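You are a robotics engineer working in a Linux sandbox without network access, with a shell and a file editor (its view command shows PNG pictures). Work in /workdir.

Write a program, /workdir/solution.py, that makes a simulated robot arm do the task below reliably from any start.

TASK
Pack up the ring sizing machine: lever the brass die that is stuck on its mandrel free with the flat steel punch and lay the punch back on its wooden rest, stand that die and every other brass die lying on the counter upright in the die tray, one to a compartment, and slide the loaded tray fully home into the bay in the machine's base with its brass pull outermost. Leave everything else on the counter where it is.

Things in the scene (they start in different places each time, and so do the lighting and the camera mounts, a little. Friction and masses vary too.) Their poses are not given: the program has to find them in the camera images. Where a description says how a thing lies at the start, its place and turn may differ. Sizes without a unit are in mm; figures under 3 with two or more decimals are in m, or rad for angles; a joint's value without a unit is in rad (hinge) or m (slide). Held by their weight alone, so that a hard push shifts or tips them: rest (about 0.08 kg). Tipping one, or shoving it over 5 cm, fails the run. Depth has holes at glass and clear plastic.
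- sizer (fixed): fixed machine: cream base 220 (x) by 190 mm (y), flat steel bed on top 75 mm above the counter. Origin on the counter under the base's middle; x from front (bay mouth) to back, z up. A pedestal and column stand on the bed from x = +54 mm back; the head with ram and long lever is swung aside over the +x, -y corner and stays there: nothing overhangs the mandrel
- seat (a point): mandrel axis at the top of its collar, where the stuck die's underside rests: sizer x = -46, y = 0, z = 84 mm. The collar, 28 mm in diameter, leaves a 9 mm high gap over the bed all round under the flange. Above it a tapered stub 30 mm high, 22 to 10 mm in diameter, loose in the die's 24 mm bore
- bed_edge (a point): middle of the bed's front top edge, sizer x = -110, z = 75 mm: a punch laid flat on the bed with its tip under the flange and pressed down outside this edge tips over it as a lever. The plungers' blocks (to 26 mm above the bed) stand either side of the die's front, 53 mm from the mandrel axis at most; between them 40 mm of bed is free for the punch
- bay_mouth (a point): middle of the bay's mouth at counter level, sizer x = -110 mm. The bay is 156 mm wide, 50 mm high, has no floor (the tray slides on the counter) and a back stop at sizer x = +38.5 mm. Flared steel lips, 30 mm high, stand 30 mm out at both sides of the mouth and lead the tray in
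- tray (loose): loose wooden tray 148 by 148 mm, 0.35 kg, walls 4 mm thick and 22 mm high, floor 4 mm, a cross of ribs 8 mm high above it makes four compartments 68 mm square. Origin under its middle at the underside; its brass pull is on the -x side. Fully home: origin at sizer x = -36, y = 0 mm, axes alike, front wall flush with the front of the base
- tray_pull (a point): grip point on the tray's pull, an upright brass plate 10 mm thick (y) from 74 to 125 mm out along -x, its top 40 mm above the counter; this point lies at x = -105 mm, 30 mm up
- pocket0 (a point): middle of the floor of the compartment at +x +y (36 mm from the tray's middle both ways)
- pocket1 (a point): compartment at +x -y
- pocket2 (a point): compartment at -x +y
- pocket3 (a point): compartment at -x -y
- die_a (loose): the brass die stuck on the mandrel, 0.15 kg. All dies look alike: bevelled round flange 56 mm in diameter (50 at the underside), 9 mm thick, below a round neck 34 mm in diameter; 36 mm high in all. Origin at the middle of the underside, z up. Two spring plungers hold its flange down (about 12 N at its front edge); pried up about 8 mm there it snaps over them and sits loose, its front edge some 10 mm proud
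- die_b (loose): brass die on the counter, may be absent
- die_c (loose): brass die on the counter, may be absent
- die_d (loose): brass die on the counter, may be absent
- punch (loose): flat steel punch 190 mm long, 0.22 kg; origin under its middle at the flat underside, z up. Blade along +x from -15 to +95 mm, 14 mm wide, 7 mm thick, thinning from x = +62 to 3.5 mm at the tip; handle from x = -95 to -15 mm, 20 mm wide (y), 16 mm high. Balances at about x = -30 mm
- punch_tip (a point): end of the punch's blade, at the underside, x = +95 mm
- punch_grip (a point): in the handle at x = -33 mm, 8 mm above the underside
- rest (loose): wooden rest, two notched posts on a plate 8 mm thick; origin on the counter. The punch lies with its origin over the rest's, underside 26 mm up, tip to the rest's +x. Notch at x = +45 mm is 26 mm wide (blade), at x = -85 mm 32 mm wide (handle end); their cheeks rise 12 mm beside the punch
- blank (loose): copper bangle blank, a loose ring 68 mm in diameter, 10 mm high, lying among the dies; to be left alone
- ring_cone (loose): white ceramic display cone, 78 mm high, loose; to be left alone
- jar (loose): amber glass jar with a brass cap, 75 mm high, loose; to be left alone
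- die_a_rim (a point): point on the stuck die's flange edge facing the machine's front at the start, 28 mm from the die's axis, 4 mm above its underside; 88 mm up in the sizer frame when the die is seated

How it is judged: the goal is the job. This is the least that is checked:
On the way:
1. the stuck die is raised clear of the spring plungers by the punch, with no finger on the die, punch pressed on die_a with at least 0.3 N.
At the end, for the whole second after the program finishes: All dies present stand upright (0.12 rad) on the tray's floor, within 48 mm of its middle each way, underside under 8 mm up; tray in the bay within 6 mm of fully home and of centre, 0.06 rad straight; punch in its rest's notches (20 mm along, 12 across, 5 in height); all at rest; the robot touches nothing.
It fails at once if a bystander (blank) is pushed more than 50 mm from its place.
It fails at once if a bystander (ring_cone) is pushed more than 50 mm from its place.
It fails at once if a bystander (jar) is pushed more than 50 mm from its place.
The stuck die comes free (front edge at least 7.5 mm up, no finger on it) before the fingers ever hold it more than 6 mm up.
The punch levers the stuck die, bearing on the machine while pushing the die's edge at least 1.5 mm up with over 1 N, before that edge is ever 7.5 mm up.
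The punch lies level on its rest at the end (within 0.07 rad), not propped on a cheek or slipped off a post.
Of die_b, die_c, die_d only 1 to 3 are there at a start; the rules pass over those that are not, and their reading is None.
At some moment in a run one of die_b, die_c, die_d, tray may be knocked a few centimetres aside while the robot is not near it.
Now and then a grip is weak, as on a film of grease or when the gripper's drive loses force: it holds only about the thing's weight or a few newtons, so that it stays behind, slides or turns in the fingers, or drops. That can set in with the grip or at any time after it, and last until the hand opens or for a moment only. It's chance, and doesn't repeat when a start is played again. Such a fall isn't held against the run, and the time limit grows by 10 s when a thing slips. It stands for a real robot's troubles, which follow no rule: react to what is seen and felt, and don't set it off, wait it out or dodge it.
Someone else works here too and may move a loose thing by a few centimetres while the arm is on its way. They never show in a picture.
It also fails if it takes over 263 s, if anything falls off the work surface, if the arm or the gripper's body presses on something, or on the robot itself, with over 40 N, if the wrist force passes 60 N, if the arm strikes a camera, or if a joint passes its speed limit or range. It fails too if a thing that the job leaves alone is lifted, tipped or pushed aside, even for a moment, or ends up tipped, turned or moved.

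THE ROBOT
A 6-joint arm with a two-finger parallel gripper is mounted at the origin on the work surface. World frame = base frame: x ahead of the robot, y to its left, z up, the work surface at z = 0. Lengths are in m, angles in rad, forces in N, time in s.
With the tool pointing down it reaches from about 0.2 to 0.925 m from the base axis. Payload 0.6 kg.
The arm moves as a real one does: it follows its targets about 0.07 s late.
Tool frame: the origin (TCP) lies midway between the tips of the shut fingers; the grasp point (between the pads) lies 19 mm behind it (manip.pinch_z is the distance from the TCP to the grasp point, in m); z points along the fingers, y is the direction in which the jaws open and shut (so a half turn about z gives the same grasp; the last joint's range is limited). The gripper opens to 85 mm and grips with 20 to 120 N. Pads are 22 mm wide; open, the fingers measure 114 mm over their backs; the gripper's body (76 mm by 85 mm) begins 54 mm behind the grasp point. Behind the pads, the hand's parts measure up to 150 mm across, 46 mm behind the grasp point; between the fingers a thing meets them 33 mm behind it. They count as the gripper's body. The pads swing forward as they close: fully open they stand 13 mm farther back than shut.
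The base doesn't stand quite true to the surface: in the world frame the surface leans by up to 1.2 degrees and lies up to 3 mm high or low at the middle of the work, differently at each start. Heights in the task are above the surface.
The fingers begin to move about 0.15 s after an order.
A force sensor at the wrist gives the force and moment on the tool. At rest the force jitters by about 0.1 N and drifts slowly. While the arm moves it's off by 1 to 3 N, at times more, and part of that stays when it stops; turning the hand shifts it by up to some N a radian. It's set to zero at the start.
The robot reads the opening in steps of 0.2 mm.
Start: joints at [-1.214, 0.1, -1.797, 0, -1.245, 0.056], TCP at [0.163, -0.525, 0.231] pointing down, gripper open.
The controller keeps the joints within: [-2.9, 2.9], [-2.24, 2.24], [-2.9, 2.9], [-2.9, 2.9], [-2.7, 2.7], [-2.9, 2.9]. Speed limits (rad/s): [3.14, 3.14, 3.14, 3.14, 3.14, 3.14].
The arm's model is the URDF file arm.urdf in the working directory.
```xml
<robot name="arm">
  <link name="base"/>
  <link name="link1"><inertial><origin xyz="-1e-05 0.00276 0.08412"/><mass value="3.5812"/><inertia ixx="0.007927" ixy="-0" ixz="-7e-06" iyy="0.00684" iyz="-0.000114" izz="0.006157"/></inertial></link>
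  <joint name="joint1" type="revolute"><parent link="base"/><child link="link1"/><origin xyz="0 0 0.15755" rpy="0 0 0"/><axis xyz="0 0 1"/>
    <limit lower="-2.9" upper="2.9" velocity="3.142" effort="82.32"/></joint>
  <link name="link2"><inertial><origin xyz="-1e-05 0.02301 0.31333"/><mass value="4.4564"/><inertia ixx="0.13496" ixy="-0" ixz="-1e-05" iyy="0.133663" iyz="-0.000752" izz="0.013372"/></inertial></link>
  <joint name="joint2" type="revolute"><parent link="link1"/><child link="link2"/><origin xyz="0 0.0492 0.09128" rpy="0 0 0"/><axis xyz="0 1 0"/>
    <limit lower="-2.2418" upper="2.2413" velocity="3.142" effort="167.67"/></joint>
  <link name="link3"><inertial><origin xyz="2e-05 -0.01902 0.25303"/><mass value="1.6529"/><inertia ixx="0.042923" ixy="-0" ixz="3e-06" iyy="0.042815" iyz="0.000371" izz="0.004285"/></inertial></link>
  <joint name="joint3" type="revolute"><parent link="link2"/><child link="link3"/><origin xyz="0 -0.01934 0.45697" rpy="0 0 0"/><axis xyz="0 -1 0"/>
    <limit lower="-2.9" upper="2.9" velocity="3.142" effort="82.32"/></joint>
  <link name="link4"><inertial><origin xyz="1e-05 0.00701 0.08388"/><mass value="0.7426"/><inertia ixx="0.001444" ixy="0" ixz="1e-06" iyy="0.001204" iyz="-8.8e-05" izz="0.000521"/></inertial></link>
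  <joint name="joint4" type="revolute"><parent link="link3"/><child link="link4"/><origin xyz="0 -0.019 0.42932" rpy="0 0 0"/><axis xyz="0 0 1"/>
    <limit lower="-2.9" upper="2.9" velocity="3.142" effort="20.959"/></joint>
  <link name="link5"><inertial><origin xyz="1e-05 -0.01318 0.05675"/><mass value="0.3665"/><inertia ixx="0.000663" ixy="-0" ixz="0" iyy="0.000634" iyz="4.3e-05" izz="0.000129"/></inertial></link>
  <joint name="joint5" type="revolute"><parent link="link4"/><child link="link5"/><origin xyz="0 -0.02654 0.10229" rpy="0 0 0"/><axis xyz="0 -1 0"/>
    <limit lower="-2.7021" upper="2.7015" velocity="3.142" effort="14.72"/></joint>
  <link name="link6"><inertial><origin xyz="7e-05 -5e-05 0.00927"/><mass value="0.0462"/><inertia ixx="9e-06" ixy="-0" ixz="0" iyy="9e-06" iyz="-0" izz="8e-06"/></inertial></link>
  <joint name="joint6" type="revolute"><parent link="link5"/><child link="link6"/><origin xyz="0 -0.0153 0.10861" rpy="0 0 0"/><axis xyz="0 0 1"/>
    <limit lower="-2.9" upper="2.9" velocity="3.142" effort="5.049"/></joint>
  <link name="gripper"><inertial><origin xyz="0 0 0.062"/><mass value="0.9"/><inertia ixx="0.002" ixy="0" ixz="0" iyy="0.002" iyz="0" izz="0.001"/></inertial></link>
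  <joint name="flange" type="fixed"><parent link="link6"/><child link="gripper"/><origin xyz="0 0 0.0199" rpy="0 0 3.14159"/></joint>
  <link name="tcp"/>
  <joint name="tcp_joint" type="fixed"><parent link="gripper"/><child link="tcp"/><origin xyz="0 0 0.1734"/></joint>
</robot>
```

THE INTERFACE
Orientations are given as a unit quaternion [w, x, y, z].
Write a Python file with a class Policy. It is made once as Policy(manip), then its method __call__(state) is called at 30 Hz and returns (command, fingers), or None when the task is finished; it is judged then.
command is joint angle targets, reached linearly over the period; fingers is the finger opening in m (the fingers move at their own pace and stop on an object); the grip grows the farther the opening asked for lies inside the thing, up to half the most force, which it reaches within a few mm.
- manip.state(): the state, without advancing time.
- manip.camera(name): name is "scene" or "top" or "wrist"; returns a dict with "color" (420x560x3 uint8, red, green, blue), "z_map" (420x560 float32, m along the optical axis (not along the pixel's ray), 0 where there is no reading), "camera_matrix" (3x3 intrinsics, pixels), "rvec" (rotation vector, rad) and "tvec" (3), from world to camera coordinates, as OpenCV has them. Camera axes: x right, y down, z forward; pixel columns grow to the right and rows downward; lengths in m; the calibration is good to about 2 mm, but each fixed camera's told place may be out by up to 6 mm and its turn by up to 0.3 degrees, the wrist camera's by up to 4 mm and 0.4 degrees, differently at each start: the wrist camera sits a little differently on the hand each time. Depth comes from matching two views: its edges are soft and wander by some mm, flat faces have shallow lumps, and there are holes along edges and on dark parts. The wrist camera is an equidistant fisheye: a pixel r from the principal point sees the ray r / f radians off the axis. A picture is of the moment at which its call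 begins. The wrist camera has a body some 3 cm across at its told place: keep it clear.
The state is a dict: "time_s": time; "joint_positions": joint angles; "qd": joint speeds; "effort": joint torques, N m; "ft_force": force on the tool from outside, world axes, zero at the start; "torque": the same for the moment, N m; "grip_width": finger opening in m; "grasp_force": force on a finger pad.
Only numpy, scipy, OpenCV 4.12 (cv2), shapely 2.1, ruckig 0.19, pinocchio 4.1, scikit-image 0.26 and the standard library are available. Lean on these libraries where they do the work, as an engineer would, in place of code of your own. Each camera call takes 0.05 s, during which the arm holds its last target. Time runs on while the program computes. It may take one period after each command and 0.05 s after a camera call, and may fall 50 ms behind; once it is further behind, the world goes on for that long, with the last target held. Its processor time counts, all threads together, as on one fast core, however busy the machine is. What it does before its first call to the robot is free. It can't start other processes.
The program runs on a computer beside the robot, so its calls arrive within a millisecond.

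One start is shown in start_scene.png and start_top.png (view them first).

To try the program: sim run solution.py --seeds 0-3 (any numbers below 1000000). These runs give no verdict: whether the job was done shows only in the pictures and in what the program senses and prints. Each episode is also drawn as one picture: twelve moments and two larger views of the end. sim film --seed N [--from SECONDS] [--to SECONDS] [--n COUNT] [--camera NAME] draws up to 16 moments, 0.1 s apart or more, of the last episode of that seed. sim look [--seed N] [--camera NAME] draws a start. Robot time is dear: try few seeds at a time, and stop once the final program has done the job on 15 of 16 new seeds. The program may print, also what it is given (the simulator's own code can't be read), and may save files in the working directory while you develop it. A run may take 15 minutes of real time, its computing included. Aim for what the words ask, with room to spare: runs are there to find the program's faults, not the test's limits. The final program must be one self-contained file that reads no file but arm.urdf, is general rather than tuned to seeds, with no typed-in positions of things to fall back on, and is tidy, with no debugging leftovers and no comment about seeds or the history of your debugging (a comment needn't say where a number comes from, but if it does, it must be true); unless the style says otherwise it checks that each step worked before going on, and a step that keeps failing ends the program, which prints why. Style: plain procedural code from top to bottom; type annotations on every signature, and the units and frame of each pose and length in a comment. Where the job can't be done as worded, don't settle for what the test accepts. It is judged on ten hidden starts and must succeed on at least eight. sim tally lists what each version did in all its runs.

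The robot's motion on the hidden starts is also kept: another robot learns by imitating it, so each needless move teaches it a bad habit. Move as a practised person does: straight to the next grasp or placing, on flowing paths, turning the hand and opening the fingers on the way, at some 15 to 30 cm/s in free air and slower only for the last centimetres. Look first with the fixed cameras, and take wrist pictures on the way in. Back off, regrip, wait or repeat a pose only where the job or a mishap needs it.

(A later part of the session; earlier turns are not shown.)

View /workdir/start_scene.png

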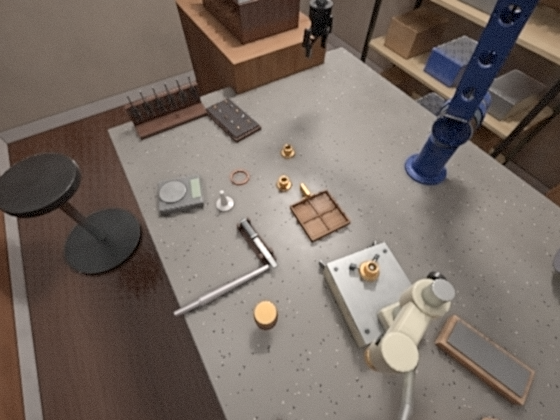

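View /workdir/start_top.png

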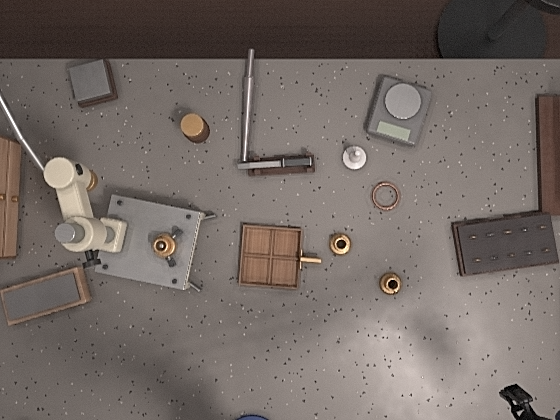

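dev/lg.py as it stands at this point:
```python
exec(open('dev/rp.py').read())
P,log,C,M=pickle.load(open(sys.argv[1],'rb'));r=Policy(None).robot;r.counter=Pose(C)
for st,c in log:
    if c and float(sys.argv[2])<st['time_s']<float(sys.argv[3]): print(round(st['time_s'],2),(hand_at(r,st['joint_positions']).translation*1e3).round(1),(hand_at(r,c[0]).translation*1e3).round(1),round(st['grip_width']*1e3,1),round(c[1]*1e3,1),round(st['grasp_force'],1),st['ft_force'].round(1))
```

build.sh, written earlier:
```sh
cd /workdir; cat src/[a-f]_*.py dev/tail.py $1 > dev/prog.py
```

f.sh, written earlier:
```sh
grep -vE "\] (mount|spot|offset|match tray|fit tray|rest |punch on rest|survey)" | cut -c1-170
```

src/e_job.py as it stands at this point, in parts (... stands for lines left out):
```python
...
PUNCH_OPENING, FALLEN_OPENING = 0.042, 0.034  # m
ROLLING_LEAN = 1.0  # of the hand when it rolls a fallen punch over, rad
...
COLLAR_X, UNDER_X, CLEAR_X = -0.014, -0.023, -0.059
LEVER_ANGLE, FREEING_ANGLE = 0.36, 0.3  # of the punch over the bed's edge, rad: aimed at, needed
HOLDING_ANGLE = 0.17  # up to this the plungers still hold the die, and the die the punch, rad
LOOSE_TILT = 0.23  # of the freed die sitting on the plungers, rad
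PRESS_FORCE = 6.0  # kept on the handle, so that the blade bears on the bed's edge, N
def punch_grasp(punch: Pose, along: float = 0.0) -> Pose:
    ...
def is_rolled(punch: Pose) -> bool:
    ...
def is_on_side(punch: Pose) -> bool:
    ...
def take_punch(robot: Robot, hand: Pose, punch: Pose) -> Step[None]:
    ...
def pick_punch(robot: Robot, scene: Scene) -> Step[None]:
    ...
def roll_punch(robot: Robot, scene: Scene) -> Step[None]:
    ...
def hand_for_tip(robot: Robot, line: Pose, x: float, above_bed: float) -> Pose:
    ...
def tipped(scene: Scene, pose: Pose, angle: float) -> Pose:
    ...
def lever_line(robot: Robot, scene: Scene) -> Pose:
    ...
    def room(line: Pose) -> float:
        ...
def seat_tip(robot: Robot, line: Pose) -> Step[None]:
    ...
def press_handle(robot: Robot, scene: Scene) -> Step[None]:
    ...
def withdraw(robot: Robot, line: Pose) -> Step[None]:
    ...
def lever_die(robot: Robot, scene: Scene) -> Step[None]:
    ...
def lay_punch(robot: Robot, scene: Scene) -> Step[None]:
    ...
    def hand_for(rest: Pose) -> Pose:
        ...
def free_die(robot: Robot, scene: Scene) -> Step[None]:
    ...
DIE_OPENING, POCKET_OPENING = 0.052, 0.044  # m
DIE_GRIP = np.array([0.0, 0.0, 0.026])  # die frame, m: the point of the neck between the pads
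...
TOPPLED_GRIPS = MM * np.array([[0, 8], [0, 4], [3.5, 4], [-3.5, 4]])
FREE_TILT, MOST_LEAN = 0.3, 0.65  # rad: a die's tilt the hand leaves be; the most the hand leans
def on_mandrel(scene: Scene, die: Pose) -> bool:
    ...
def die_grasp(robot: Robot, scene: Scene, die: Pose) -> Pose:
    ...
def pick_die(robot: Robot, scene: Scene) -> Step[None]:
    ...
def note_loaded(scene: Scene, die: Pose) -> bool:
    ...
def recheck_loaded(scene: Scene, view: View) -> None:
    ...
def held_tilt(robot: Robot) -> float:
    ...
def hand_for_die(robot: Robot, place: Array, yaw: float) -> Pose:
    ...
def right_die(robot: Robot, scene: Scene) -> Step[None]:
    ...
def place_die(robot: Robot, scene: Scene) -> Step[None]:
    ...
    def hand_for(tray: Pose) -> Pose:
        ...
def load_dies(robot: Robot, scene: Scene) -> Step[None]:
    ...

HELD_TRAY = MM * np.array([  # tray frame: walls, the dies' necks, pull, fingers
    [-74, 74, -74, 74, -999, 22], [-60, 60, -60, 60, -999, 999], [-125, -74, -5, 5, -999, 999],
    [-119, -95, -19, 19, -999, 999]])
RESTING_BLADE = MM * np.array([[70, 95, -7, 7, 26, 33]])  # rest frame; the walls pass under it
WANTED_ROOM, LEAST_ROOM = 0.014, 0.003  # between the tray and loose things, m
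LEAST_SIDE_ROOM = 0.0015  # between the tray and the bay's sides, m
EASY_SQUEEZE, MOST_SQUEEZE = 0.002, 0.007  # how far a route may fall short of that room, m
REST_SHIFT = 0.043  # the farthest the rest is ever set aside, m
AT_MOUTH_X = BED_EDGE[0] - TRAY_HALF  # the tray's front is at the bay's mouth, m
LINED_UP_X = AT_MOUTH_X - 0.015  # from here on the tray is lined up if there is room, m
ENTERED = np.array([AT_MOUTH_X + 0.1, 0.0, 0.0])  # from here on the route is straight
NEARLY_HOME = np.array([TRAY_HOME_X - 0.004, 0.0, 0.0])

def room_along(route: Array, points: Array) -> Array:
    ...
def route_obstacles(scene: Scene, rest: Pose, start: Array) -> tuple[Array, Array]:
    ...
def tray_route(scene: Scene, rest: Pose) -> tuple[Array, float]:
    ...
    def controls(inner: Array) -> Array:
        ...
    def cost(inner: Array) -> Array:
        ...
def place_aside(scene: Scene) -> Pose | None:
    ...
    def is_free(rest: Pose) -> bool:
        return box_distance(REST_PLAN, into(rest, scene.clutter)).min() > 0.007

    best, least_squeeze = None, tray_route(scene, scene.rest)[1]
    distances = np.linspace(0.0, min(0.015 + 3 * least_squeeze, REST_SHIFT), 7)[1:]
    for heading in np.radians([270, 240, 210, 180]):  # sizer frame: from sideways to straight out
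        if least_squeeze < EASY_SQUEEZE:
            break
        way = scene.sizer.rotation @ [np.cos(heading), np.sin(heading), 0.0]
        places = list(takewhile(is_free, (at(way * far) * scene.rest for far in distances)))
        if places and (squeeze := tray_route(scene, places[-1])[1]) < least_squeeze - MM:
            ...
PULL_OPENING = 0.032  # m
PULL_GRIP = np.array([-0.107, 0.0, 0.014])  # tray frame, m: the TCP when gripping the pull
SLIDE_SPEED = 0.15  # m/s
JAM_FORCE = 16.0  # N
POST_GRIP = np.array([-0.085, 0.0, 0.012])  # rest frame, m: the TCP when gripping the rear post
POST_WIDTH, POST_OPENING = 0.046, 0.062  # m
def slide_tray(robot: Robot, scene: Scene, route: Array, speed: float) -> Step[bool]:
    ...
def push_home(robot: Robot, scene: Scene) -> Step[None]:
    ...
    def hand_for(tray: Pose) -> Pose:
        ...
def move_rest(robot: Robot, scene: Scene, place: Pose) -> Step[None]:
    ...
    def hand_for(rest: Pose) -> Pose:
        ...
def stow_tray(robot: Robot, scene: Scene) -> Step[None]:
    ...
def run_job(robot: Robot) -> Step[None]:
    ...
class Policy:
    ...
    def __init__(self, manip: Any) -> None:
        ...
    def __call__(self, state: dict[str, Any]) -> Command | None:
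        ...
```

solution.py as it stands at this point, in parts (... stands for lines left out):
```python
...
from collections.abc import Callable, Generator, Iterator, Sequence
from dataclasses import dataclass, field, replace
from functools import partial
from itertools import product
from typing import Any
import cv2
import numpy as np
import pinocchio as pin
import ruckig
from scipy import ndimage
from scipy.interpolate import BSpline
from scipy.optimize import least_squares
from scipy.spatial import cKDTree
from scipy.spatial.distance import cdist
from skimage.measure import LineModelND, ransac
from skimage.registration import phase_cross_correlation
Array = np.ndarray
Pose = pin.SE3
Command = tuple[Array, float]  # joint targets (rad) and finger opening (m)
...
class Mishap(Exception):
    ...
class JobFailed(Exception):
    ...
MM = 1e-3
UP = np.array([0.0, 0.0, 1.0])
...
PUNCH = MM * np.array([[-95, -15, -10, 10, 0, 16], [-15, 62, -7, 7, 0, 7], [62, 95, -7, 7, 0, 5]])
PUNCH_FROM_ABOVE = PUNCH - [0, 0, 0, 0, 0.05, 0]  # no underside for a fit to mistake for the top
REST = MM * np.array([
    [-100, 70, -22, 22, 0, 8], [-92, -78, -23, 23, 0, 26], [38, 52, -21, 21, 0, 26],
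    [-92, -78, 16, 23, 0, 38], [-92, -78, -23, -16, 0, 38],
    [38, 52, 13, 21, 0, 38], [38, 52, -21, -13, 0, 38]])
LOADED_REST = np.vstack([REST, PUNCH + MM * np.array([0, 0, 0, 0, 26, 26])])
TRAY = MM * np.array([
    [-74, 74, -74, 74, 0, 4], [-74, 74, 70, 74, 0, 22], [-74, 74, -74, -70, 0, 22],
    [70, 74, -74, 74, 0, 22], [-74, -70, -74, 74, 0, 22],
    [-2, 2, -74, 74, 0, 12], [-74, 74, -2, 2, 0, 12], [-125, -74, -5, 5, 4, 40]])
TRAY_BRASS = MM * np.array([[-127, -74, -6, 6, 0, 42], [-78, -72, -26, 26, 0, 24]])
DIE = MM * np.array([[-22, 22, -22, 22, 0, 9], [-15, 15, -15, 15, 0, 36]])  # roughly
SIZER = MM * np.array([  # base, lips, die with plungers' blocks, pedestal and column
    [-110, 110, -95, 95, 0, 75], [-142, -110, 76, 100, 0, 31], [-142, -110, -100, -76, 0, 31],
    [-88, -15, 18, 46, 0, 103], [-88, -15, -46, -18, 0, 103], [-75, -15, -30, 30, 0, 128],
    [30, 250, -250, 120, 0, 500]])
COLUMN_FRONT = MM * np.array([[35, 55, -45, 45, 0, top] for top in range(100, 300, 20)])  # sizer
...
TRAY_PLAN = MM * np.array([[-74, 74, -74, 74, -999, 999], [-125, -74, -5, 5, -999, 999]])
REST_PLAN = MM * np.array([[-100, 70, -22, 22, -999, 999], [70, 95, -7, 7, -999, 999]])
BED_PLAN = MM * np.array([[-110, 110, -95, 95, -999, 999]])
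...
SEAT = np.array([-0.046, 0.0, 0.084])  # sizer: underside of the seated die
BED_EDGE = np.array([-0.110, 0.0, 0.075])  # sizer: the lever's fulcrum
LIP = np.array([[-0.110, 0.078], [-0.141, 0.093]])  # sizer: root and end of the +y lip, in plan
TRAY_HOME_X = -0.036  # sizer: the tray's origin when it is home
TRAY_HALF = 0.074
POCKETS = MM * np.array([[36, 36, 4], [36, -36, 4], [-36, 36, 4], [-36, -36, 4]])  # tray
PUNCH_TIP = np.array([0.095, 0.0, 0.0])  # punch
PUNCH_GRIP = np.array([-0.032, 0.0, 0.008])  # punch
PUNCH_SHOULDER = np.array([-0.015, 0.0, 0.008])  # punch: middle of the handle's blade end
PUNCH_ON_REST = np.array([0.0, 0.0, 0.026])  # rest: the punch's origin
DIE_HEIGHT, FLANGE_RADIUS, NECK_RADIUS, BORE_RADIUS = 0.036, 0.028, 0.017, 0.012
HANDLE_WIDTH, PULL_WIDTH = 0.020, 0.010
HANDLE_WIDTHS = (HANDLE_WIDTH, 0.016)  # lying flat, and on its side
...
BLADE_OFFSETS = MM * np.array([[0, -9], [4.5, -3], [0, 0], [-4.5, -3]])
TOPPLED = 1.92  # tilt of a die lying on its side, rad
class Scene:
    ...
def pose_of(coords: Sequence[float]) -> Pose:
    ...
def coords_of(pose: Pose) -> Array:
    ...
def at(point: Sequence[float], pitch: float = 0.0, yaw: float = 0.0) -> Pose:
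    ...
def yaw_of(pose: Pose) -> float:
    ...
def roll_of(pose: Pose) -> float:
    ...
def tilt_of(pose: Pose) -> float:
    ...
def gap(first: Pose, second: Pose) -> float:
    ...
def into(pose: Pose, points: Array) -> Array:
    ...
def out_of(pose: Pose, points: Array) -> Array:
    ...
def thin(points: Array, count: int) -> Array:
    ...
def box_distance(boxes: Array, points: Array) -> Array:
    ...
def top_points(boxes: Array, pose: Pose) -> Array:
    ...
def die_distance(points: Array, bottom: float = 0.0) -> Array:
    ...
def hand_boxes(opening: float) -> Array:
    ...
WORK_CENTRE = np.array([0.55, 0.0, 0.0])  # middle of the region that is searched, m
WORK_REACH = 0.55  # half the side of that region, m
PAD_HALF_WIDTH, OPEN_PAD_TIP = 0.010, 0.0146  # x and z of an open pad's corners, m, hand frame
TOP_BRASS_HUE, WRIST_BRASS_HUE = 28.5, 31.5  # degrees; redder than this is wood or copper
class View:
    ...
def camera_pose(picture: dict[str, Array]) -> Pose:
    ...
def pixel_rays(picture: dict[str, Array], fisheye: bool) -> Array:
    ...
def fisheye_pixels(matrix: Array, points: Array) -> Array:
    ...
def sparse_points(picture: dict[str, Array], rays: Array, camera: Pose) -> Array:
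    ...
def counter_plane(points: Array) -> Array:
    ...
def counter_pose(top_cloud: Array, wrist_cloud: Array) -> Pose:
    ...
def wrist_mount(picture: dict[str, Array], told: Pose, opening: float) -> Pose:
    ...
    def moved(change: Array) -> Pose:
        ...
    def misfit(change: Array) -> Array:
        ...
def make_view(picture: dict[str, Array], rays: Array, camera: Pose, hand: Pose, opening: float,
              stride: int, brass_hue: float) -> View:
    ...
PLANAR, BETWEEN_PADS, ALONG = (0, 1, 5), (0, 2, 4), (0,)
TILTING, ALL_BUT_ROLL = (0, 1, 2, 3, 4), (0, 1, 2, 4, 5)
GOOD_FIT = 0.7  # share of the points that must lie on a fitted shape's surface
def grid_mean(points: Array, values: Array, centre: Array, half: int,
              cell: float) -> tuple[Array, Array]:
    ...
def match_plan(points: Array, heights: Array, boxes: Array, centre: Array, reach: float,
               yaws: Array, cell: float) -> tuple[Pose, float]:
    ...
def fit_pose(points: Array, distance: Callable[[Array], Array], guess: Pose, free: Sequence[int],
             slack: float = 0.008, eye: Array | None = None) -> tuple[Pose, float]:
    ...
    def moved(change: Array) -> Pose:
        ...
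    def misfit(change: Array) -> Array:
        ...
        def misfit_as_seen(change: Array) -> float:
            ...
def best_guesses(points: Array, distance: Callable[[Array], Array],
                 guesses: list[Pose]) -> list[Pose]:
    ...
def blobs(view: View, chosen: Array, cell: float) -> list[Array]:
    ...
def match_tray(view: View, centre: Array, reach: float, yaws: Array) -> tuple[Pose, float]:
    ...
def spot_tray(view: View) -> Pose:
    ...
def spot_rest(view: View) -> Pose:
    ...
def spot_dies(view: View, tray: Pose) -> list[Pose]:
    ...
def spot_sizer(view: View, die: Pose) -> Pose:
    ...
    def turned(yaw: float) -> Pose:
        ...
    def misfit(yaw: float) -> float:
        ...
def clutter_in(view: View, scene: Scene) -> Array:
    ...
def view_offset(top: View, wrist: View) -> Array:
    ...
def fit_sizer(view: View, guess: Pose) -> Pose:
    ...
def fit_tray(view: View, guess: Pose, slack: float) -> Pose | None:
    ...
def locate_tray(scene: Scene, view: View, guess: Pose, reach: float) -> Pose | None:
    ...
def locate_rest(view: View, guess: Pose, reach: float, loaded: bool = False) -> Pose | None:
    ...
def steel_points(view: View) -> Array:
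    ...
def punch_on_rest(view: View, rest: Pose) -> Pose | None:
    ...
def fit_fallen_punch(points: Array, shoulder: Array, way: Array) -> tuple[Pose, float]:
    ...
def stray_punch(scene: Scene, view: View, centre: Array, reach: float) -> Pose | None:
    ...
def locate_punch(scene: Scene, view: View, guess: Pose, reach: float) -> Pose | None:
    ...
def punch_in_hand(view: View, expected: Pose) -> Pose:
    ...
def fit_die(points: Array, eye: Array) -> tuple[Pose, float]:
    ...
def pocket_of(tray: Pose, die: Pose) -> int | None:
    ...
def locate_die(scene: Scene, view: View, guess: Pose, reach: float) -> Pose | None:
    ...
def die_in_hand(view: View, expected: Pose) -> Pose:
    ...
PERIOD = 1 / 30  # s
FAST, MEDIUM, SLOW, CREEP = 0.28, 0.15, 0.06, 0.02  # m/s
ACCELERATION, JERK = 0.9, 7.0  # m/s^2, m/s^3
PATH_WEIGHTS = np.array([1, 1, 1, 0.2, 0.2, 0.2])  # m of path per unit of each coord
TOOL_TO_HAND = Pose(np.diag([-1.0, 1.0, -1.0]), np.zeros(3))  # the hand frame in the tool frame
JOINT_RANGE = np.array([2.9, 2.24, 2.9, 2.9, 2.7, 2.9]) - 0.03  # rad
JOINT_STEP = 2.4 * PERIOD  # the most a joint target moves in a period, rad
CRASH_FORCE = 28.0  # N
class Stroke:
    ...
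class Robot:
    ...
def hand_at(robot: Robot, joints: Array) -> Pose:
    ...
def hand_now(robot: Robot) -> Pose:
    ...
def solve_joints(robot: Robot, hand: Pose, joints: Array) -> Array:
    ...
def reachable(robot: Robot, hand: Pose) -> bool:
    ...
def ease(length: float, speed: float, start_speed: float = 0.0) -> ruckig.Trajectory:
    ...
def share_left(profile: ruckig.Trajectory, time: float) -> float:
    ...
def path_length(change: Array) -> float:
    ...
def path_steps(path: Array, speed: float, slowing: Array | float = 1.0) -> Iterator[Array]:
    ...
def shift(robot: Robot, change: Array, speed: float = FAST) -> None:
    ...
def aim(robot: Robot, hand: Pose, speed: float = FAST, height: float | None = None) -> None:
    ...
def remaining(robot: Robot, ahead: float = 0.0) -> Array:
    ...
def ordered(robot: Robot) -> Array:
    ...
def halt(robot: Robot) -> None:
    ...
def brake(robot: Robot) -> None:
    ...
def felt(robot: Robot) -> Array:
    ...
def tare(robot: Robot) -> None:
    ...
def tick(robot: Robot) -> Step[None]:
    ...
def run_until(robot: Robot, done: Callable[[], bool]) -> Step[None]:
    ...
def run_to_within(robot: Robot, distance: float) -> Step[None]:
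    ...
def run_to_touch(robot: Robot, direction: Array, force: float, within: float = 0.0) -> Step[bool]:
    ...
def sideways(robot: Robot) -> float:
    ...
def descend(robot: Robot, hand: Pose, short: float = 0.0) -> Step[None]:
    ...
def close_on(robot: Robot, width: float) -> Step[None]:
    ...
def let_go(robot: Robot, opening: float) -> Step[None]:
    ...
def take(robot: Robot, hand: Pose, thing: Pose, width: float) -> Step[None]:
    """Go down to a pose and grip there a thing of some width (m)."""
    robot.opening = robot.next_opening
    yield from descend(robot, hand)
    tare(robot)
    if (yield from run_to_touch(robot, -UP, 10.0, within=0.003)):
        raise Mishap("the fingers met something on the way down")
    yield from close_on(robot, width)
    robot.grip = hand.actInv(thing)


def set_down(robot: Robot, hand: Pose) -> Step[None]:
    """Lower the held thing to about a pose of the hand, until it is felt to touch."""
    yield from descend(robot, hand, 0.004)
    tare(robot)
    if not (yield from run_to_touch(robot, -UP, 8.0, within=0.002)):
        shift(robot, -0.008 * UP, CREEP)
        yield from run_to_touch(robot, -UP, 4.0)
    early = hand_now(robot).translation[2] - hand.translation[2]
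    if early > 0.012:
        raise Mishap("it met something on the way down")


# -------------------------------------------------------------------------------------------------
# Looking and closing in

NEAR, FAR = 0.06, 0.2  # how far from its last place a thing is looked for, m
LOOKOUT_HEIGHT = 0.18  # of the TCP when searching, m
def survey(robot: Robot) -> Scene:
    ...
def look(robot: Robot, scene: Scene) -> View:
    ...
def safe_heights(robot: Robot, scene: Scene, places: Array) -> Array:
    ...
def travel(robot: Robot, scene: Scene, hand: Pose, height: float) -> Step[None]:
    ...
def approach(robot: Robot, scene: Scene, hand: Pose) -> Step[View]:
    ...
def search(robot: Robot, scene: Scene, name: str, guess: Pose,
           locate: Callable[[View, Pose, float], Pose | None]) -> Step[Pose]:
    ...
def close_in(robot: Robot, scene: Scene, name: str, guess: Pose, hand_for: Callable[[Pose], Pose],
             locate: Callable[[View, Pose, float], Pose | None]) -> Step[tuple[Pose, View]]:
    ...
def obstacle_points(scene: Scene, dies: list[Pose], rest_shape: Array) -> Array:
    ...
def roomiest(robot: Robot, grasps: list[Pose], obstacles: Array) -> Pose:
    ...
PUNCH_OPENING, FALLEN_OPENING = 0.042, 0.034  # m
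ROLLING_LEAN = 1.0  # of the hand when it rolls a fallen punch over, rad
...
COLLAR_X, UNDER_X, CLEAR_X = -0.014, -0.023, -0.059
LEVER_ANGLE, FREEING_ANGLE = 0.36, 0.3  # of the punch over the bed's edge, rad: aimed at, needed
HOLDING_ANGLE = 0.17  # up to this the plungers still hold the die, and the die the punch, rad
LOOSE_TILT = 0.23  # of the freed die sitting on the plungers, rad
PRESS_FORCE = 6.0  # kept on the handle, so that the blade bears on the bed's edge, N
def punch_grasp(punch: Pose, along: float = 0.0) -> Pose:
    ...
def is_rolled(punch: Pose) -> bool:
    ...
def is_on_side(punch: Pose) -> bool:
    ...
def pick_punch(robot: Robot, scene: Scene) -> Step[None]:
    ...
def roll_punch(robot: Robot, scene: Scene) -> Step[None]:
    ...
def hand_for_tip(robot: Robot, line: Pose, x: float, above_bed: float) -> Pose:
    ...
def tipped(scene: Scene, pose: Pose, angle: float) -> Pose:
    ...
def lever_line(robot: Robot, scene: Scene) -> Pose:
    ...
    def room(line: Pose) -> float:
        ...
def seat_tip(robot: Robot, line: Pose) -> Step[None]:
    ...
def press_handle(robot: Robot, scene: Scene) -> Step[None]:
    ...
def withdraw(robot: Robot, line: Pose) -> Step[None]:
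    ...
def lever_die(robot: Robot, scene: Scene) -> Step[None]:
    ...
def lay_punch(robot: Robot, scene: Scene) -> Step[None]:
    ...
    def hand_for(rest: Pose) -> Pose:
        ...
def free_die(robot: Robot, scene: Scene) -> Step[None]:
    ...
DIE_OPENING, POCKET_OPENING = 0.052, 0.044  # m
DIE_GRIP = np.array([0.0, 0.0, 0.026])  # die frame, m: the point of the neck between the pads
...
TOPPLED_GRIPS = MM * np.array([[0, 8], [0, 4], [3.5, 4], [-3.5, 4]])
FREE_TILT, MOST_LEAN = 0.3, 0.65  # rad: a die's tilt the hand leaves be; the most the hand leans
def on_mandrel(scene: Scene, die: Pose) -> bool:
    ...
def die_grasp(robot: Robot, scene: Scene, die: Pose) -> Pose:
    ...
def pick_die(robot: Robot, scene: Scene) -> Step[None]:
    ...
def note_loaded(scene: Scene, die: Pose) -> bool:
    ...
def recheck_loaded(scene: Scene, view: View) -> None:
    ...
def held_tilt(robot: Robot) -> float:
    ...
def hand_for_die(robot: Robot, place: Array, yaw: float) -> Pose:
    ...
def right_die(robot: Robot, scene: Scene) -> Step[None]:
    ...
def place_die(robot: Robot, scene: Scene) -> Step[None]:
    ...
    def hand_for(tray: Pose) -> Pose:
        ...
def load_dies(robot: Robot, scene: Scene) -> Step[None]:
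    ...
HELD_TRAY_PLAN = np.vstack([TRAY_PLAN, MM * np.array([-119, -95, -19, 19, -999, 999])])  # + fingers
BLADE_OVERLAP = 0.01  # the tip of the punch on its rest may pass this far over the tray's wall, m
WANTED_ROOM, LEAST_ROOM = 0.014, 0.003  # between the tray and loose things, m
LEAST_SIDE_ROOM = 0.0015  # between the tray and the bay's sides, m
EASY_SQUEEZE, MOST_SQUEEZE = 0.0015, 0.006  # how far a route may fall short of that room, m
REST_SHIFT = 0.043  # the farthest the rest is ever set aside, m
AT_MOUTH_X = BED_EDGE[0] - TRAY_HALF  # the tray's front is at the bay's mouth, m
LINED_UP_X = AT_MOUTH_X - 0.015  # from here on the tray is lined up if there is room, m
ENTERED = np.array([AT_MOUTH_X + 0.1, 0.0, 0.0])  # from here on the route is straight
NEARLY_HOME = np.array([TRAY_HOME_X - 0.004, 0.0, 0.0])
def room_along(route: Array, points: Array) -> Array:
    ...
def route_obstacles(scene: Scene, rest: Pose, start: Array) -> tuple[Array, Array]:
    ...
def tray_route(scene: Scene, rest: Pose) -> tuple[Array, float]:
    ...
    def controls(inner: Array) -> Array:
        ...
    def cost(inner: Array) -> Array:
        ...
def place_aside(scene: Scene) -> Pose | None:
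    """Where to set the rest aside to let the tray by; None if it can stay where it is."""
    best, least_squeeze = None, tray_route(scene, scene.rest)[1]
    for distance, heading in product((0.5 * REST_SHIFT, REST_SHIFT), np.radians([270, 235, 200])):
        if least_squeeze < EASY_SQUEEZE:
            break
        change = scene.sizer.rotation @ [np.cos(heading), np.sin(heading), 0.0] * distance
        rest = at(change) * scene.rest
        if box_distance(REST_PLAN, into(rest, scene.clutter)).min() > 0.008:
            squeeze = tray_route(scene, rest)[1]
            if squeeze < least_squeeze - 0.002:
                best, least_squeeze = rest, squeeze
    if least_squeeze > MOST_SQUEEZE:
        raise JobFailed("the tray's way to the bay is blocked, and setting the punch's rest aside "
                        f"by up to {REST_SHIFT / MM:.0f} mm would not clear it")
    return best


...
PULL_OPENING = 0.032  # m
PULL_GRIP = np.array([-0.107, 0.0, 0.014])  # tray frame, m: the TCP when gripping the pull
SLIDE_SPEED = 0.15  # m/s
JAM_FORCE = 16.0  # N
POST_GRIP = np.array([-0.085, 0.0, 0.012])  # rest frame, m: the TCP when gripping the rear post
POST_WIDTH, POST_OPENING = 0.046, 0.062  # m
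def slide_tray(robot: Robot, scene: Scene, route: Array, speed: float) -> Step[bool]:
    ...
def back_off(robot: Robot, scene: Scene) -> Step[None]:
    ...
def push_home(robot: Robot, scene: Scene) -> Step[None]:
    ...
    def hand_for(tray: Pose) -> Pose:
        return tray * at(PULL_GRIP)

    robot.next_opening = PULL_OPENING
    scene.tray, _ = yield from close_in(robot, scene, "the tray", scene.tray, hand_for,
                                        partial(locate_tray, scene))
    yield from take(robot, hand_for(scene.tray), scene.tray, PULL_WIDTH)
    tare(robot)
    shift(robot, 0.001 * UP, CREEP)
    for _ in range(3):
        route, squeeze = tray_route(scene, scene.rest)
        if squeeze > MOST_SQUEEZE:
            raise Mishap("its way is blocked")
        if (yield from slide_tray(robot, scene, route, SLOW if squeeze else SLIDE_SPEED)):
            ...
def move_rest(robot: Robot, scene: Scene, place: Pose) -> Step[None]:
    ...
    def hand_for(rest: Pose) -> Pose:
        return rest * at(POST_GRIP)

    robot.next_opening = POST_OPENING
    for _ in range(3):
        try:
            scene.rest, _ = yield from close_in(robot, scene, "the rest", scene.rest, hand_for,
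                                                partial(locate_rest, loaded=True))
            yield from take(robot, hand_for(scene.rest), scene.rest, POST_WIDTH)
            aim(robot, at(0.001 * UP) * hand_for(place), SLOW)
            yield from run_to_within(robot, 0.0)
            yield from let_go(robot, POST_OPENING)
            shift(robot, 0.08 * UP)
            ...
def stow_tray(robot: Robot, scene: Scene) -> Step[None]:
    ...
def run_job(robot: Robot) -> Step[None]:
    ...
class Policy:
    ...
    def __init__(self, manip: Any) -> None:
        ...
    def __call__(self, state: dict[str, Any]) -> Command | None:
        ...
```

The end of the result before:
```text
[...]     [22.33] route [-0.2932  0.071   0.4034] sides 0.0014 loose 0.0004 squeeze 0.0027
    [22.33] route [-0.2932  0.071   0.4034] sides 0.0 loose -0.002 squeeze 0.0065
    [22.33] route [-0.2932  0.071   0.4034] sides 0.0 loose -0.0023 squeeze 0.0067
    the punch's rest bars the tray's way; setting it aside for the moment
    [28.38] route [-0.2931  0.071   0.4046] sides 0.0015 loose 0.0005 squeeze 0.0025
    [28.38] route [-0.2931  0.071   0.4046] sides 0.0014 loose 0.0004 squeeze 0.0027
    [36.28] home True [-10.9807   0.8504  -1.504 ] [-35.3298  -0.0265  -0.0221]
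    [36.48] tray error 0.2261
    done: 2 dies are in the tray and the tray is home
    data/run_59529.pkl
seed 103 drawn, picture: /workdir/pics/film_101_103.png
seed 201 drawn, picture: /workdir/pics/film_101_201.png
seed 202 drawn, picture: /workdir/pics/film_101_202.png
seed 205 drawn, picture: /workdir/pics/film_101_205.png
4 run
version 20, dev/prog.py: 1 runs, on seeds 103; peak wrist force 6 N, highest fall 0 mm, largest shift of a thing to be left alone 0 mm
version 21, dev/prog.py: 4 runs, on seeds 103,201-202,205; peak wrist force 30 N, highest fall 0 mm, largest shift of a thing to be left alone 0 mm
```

```bash
cd /workdir && sed -n '/^seed 201: ran/,/^seed 202/p' dev/last.txt | grep -A30 "28.07.*0.0032" | cut -c1-150; python dev/lg.py data/run_92573.pkl 45.6 47.4
```

View /workdir/pics/film_101_201.png

```text
    [28.07] route [-0.3737  0.167  -0.1433] sides 0.0025 loose -0.0002 squeeze 0.0032
    the punch's rest bars the tray's way; setting it aside for the moment
    [29.79] rest 0.6475 0.941 [-0.1 -0.3] -0.0008
    [32.27] rest 0.6134 0.9332 [-0.6 -0.1] -0.006
    [32.27] punch on rest 0.9934 [-0.4 -0.3 -0.2] 0.0006 -0.01
    [33.42] match tray 0.328
    [33.42] fit tray 0.8852 [3.6 0.1] -0.0022
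    [34.44] route [-0.3741  0.1662 -0.1455] sides 0.0024 loose 0.0006 squeeze 0.0024
    [34.44] route [-0.3741  0.1662 -0.1455] sides 0.0022 loose 0.0008 squeeze 0.0022
    [44.19] home True [-10.5082   1.0338  -1.3748] [-36.082   -0.2347   0.2224]
    [44.39] fit tray 0.9223 [-0.1 -1.9] -0.0208
    [44.39] tray error -0.226
    [46.14] rest 0.701 0.9381 [-0.1 -1.5] -0.0267
    rest: the hand ran into something
    [48.33] rest 0.6081 0.9492 [ 1.6 -0. ] -0.001
    rest: the hand ran into something
    [50.67] rest 0.5966 0.9215 [0.1 0.2] 0.0005
    rest: the hand ran into something
    stopped: the rest could not be slid to its place with the punch on it
    data/run_92573.pkl
seed 202: ran (30.02 s, 1.38 s of it while the program computed)
45.61 [672.7 -69.5  98.5] [674.5 -95.6  97. ] 62.0 62.0 0.0 [-0.8  2.  -0.2]
45.64 [673.4 -78.9  98.5] [ 675.2 -104.9   97. ] 62.0 62.0 0.0 [ 0.5  1.1 -0.1]
45.67 [674.  -88.2  98.5] [ 675.8 -114.2   97. ] 62.0 62.0 0.0 [0.5 2.7 0.6]
45.71 [674.7 -97.5  98.5] [ 676.5 -123.5   97. ] 62.0 62.0 0.0 [-0.3  0.6  0.8]
45.74 [ 675.3 -106.8   98.5] [ 677.2 -132.9   97. ] 62.0 62.0 0.0 [-0.4  0.2  0.7]
45.77 [ 676.  -116.1   98.5] [ 677.8 -142.2   97. ] 62.0 62.0 0.0 [0.7 0.3 0.8]
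45.81 [ 676.6 -125.5   98.5] [ 678.5 -151.5   97. ] 62.0 62.0 0.0 [ 0.2 -1.2  0.3]
45.84 [ 677.3 -134.8   98.5] [ 679.2 -160.8   97. ] 62.0 62.0 0.0 [-0.1 -1.7  0.3]
45.88 [ 677.9 -144.1   98.5] [ 679.8 -170.    97. ] 62.0 62.0 0.0 [ 0.1 -0.1  0.5]
45.91 [ 678.6 -153.4   98.5] [ 680.5 -178.9   97. ] 62.0 62.0 0.0 [ 1.1 -0.5 -0.3]
45.94 [ 679.2 -162.7   98.5] [ 681.1 -187.3   97. ] 62.0 62.0 0.0 [ 1.  -0.  -0.2]
45.98 [ 679.9 -171.9   98.5] [ 681.6 -194.8   96.7] 62.0 62.0 0.0 [-0.   1.7 -1.3]
46.01 [ 680.5 -180.8   98.5] [ 682.1 -201.4   95.8] 62.0 62.0 0.0 [-0.3  1.3 -1.1]
46.04 [ 681.1 -189.2   98.4] [ 682.5 -206.9   94.2] 62.0 62.0 0.0 [-0.2 -0.  -0.2]
46.08 [ 681.7 -196.9   98.1] [ 682.8 -211.5   91.7] 62.0 62.0 0.0 [ 1.4 -0.9  0.8]
46.11 [ 682.3 -203.7   97.3] [ 683.1 -215.1   88.1] 62.0 62.0 0.0 [ 2.4  0.5 -0.1]
46.14 [ 682.7 -209.3   95.7] [ 683.2 -217.6   83.9] 62.0 62.0 0.0 [ 1.3 -0.4  1.3]
46.23 [ 682.9 -217.2   89.2] [ 683.3 -219.2   79.2] 62.0 62.0 0.0 [ 1.   0.6 -0.2]
46.26 [ 682.7 -218.    87. ] [ 683.3 -220.    74.3] 62.0 62.0 0.0 [0.2 0.7 1.2]
46.29 [ 683.1 -218.9   84. ] [ 683.1 -220.4   69.5] 62.0 62.0 0.0 [-0.1  1.2  1.2]
46.33 [ 683.9 -219.9   80.1] [ 683.  -220.4   64.7] 62.0 62.0 0.0 [0.4 0.4 1.2]
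46.36 [ 684.3 -220.5   75.3] [ 682.8 -220.4   59.9] 62.0 62.0 0.0 [1.7 0.3 0.2]
46.39 [ 684.1 -220.6   70.1] [ 682.7 -220.4   55.2] 62.0 62.0 0.0 [-0.4  0.6  0.2]
46.42 [ 683.6 -220.5   64.7] [ 682.7 -220.4   50.6] 62.0 62.0 0.0 [-0.4  0.2 -0.1]
46.46 [ 683.  -220.4   59.4] [ 682.7 -220.4   45.9] 62.0 62.0 0.0 [ 0.7 -0.4  1. ]
46.49 [ 682.6 -220.3   54.3] [ 682.7 -220.4   41.1] 62.0 62.0 0.0 [1.7 0.6 0.2]
46.52 [ 682.3 -220.2   49.3] [ 682.7 -220.4   36.3] 62.0 62.0 0.0 [-0.   0.2  1.1]
46.56 [ 682.3 -220.2   44.6] [ 682.7 -220.4   31.5] 62.0 62.0 0.0 [0.  1.7 0.3]
46.59 [ 682.4 -220.2   39.8] [ 682.7 -220.4   26.8] 62.0 62.0 0.0 [-0.2  1.7 -0.5]
46.62 [ 682.5 -220.2   35.1] [ 682.7 -220.4   22.4] 62.0 62.0 0.0 [-0.2  0.5  0. ]
46.66 [ 682.5 -220.2   30.4] [ 682.7 -220.4   18.6] 62.0 62.0 0.0 [-0.3  0.2  0.6]
46.69 [ 682.6 -220.2   25.8] [ 682.7 -220.4   15.6] 62.0 62.0 0.0 [-0.3  1.3  1.2]
46.73 [ 682.5 -220.2   21.4] [ 682.7 -220.4   13.7] 62.0 62.0 0.0 [-0.3  1.8  0.8]
46.76 [ 682.3 -220.2   17.4] [ 682.7 -220.4   12.6] 62.0 34.0 0.0 [1.  0.6 0. ]
46.79 [ 682.1 -220.1   14.3] [ 682.7 -220.4   12.1] 62.0 34.0 0.0 [ 0.3  0.6 -0.1]
46.83 [ 681.8 -220.1   12.2] [ 682.7 -220.4   12. ] 62.0 34.0 0.0 [ 0.7  0.2 -0.7]
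46.86 [ 681.7 -220.1   11. ] [ 682.7 -220.4   12. ] 62.0 34.0 0.0 [ 0.3  0.2 -0.6]
46.89 [ 681.8 -220.1   10.6] [ 682.7 -220.4   12. ] 62.0 34.0 0.0 [ 0.3  0.8 -0.1]
46.92 [ 682.  -220.2   10.7] [ 682.7 -220.4   12. ] 60.5 34.0 0.0 [0.5 0.5 0.4]
46.96 [ 682.  -220.2   10.7] [ 682.7 -220.4   12. ] 56.0 34.0 0.0 [ 0.1  0.6 -0.1]
46.99 [ 682.  -220.2   10.8] [ 682.7 -220.4   12. ] 51.3 34.0 0.0 [0.2 0.6 0.4]
47.02 [ 682.1 -220.2   11. ] [ 682.7 -220.4   12. ] 46.4 34.0 0.7 [1.4 0.3 1.6]
47.06 [ 682.5 -220.3   11.5] [ 682.7 -220.4   12. ] 44.9 34.0 63.0 [ 1.7  0.6 -1.4]
47.09 [ 682.5 -220.3   11.6] [ 682.7 -220.4   12. ] 44.9 34.0 63.1 [ 0.8  0.3 -1.6]
47.12 [ 682.5 -220.3   11.5] [ 682.7 -220.4   12. ] 44.9 34.0 63.1 [ 0.4  0.7 -2. ]
47.16 [ 682.5 -220.3   11.6] [ 682.7 -220.1   12. ] 44.9 34.0 63.1 [ 0.2  0.8 -1.6]
47.19 [ 682.5 -220.3   11.5] [ 682.8 -219.3   12. ] 44.9 34.0 63.1 [ 0.5  0.7 -2. ]
47.23 [ 682.5 -220.2   11.6] [ 683.  -217.9   12.1] 44.9 34.0 63.1 [ 0.2  0.5 -1.8]
47.26 [ 682.6 -220.    11.6] [ 683.2 -216.1   12.1] 44.9 34.0 63.1 [-0.1  0.  -2.2]
47.29 [ 682.7 -219.3   11.6] [ 683.4 -214.1   12.2] 44.9 34.0 63.1 [-0.7  0.5 -2.8]
47.33 [ 682.8 -218.1   11.7] [ 683.6 -212.2   12.2] 44.9 34.0 63.1 [-0.6  1.  -3.1]
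47.36 [ 683.  -217.1   11.8] [ 683.8 -210.2   12.3] 44.9 34.0 63.3 [-2.1 -9.  -0.8]
47.39 [ 683.2 -217.1   12.3] [ 684.1 -208.3   12.3] 44.9 34.0 63.3 [ -1.3 -10.3  -0.8]
```

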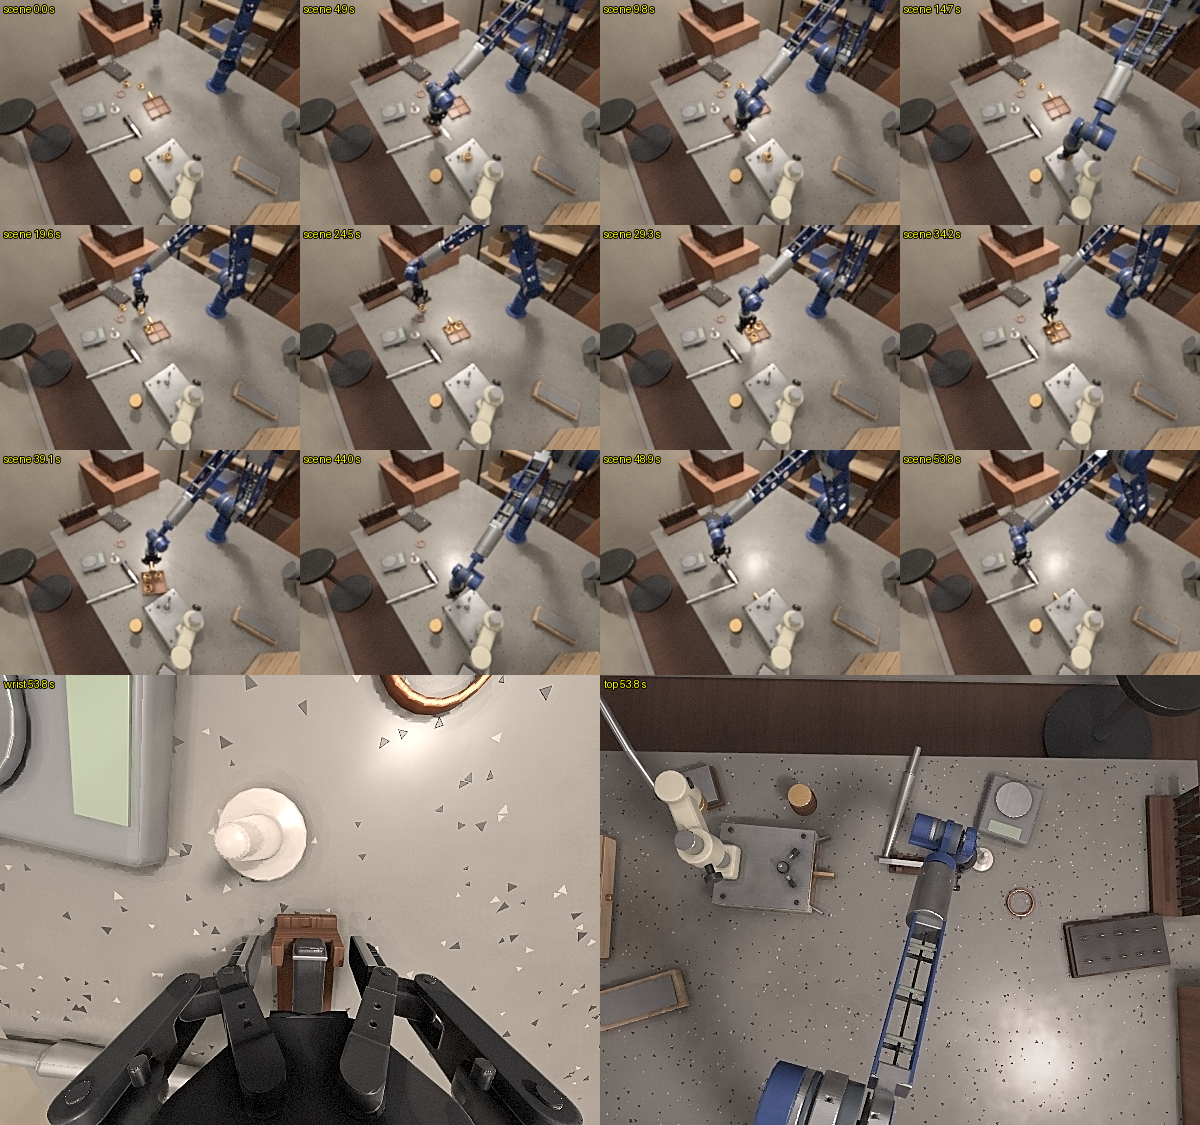

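```bash
cd /workdir && python - <<'E'
exec(open('dev/ed.py').read())
sub('e','''            aim(robot, at(0.001 * UP) * hand_for(place), SLOW)
            yield from run_to_within(robot, 0.0)
            yield from let_go(robot, POST_OPENING)
''','''            tare(robot)
            for _ in range(3):
                aim(robot, at(0.001 * UP) * hand_for(place), SLOW)
                way = remaining(robot)[:3] / np.linalg.norm(remaining(robot)[:3])
                if not (yield from run_to_touch(robot, way, 7.0)):
                    break
                print("rest: it caught on a neighbour")
                sidestep = 0.006 * scene.sizer.rotation[:, 1]  # toward the bay's clear lane, m
                shift(robot, sidestep - 0.003 * way, CREEP)
                yield from run_to_within(robot, 0.0)
                place = at(sidestep / 3) * place
            yield from let_go(robot, POST_OPENING)
''')
sub('e','''    best, least_squeeze = None, tray_route(scene, scene.rest)[1]
''','''    best, least_squeeze = None, tray_route(scene, scene.rest)[1] - MM  # a move must gain this
''')
sub('e','< least_squeeze - MM:','< least_squeeze:')
sub('e','0.002, 0.007','0.0015, 0.007')
sub('e','''        if squeeze > MOST_SQUEEZE:
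            raise Mishap''','''        if squeeze > MOST_SQUEEZE + 0.002:
            raise Mishap''')
sub('e','SLOW if squeeze else SLIDE_SPEED','SLOW if squeeze > MM else SLIDE_SPEED')
E
sh dev/build.sh && sim run dev/prog.py --seeds 201,202,214 | tee dev/last.txt | sh dev/f.sh | grep -vE "in hand|\] die |set down|collar|bed |loose \[|sizer "; sim tally | tail -2
```

```text
seed 201: ran (51.15 s, 1.02 s of it while the program computed)
  peaks (forces smoothed over 0.04 s; joint_speed as a share of its limit): {'wrist_N': 11.41, 'joint_speed': 0.26}; upsets: ['die_d knocked at 10.1 s']
  printed:
    [8.68] levered 0.3702 -15.6916 [ 0.8959 -1.0263  5.4686]
    [28.17] route [-0.3739  0.1672 -0.1421] sides -0.0004 loose -0.0019 squeeze 0.0068
    [28.17] route [-0.3739  0.1672 -0.1421] sides -0.0006 loose -0.0032 squeeze 0.0083
    [28.17] route [-0.3739  0.1672 -0.1421] sides 0.0002 loose -0.002 squeeze 0.0064
    [28.17] route [-0.3739  0.1672 -0.1421] sides 0.0005 loose -0.0018 squeeze 0.0058
    [28.17] route [-0.3739  0.1672 -0.1421] sides 0.0022 loose 0.0006 squeeze 0.0024
    [28.17] route [-0.3739  0.1672 -0.1421] sides 0.0022 loose -0.001 squeeze 0.004
    the punch's rest bars the tray's way; setting it aside for the moment
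    [34.42] route [-0.3741  0.1663 -0.147 ] sides 0.0022 loose 0.0006 squeeze 0.0024
    [34.42] route [-0.3741  0.1663 -0.147 ] sides 0.0022 loose 0.0006 squeeze 0.0024
    [44.37] home True [-10.6244   1.0385  -1.4198] [-36.18    -0.1866   0.1646]
    [44.57] tray error -0.3051
    rest: it caught on a neighbour
    done: 3 dies are in the tray and the tray is home
    data/run_92573.pkl
seed 202: ran (50.54 s, 1.57 s of it while the program computed)
  peaks (forces smoothed over 0.04 s; joint_speed as a share of its limit): {'wrist_N': 15.39, 'joint_speed': 0.28}; upsets: ['die_b knocked at 31.5 s']
  printed:
    [8.37] levered 0.3697 -16.8298 [-0.3046 -2.1331  5.9739]
    [27.65] route [-0.3021  0.1315 -0.0381] sides -0.0221 loose -0.0153 squeeze 0.042
    [27.65] route [-0.3021  0.1315 -0.0381] sides -0.0283 loose -0.0249 squeeze 0.0577
    [27.65] route [-0.3021  0.1315 -0.0381] sides -0.0026 loose -0.0022 squeeze 0.0093
    [27.65] route [-0.3021  0.1315 -0.0381] sides -0.0028 loose -0.0022 squeeze 0.0095
    [27.65] route [-0.3021  0.1315 -0.0381] sides -0.0003 loose -0.0023 squeeze 0.0072
    [27.65] route [-0.3021  0.1315 -0.0381] sides -0.0003 loose -0.0024 squeeze 0.0071
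    [27.65] route [-0.3021  0.1315 -0.0381] sides -0.0005 loose -0.0014 squeeze 0.0064
    [27.65] route [-0.3021  0.1315 -0.0381] sides 0.0003 loose -0.0031 squeeze 0.0073
    [27.65] route [-0.3021  0.1315 -0.0381] sides -0.0023 loose -0.0022 squeeze 0.009
    [27.65] route [-0.3021  0.1315 -0.0381] sides -0.0017 loose -0.0025 squeeze 0.0088
    the punch's rest bars the tray's way; setting it aside for the moment
    [34.32] route [-0.3009  0.1311 -0.0235] sides 0.0001 loose -0.002 squeeze 0.0064
    [34.32] route [-0.3009  0.1311 -0.0235] sides -0.0007 loose -0.0021 squeeze 0.0072
    [44.19] home False [-5.9712  1.9206  2.4677] [-32.431    0.2631   0.8149]
    [44.39] tray error -0.2766
    done: 3 dies are in the tray and the tray is home
    data/run_100739.pkl
seed 214: ran (43.2 s, 1.17 s of it while the program computed)
  peaks (forces smoothed over 0.04 s; joint_speed as a share of its limit): {'wrist_N': 11.69, 'joint_speed': 0.27}; upsets: ['tray was moved 24 mm at 2.1 s', 'tray knock
  printed:
    [8.60] levered 0.3725 -16.1989 [ 0.6861 -2.2898  5.3656]
    [27.18] route [-0.4277  0.1278  0.003 ] sides 0.0025 loose 0.0 squeeze 0.003
    [27.18] route [-0.4277  0.1278  0.003 ] sides 0.0024 loose 0.0002 squeeze 0.0028
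    [27.18] route [-0.4277  0.1278  0.003 ] sides 0.0029 loose 0.001 squeeze 0.002
    [27.18] route [-0.4277  0.1278  0.003 ] sides 0.003 loose 0.0003 squeeze 0.0027
    [27.18] route [-0.4277  0.1278  0.003 ] sides 0.0032 loose -0.0002 squeeze 0.0032
    [27.18] route [-0.4277  0.1278  0.003 ] sides 0.0032 loose 0.0014 squeeze 0.0016
    [27.18] route [-0.4277  0.1278  0.003 ] sides 0.0034 loose 0.001 squeeze 0.002
    [27.18] route [-0.4277  0.1278  0.003 ] sides 0.0035 loose 0.0036 squeeze 0.0
    the punch's rest bars the tray's way; setting it aside for the moment
    [32.90] route [-0.4268  0.1269  0.0072] sides 0.0035 loose 0.004 squeeze 0.0
    [37.22] home False [-8.9711  0.8838 -1.745 ] [-34.3865  -0.1988  -0.1047]
    [37.42] tray error 0.5519
    done: 3 dies are in the tray and the tray is home
    data/run_76948.pkl
seed 201 drawn, picture: /workdir/pics/film_104_201.png
seed 202 drawn, picture: /workdir/pics/film_104_202.png
seed 214 drawn, picture: /workdir/pics/film_104_214.png
3 run
version 21, dev/prog.py: 4 runs, on seeds 103,201-202,205; peak wrist force 30 N, highest fall 0 mm, largest shift of a thing to be left alone 0 mm
version 22, dev/prog.py: 3 runs, on seeds 201-202,214; peak wrist force 15 N, highest fall 0 mm, largest shift of a thing to be left alone 0 mm
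```

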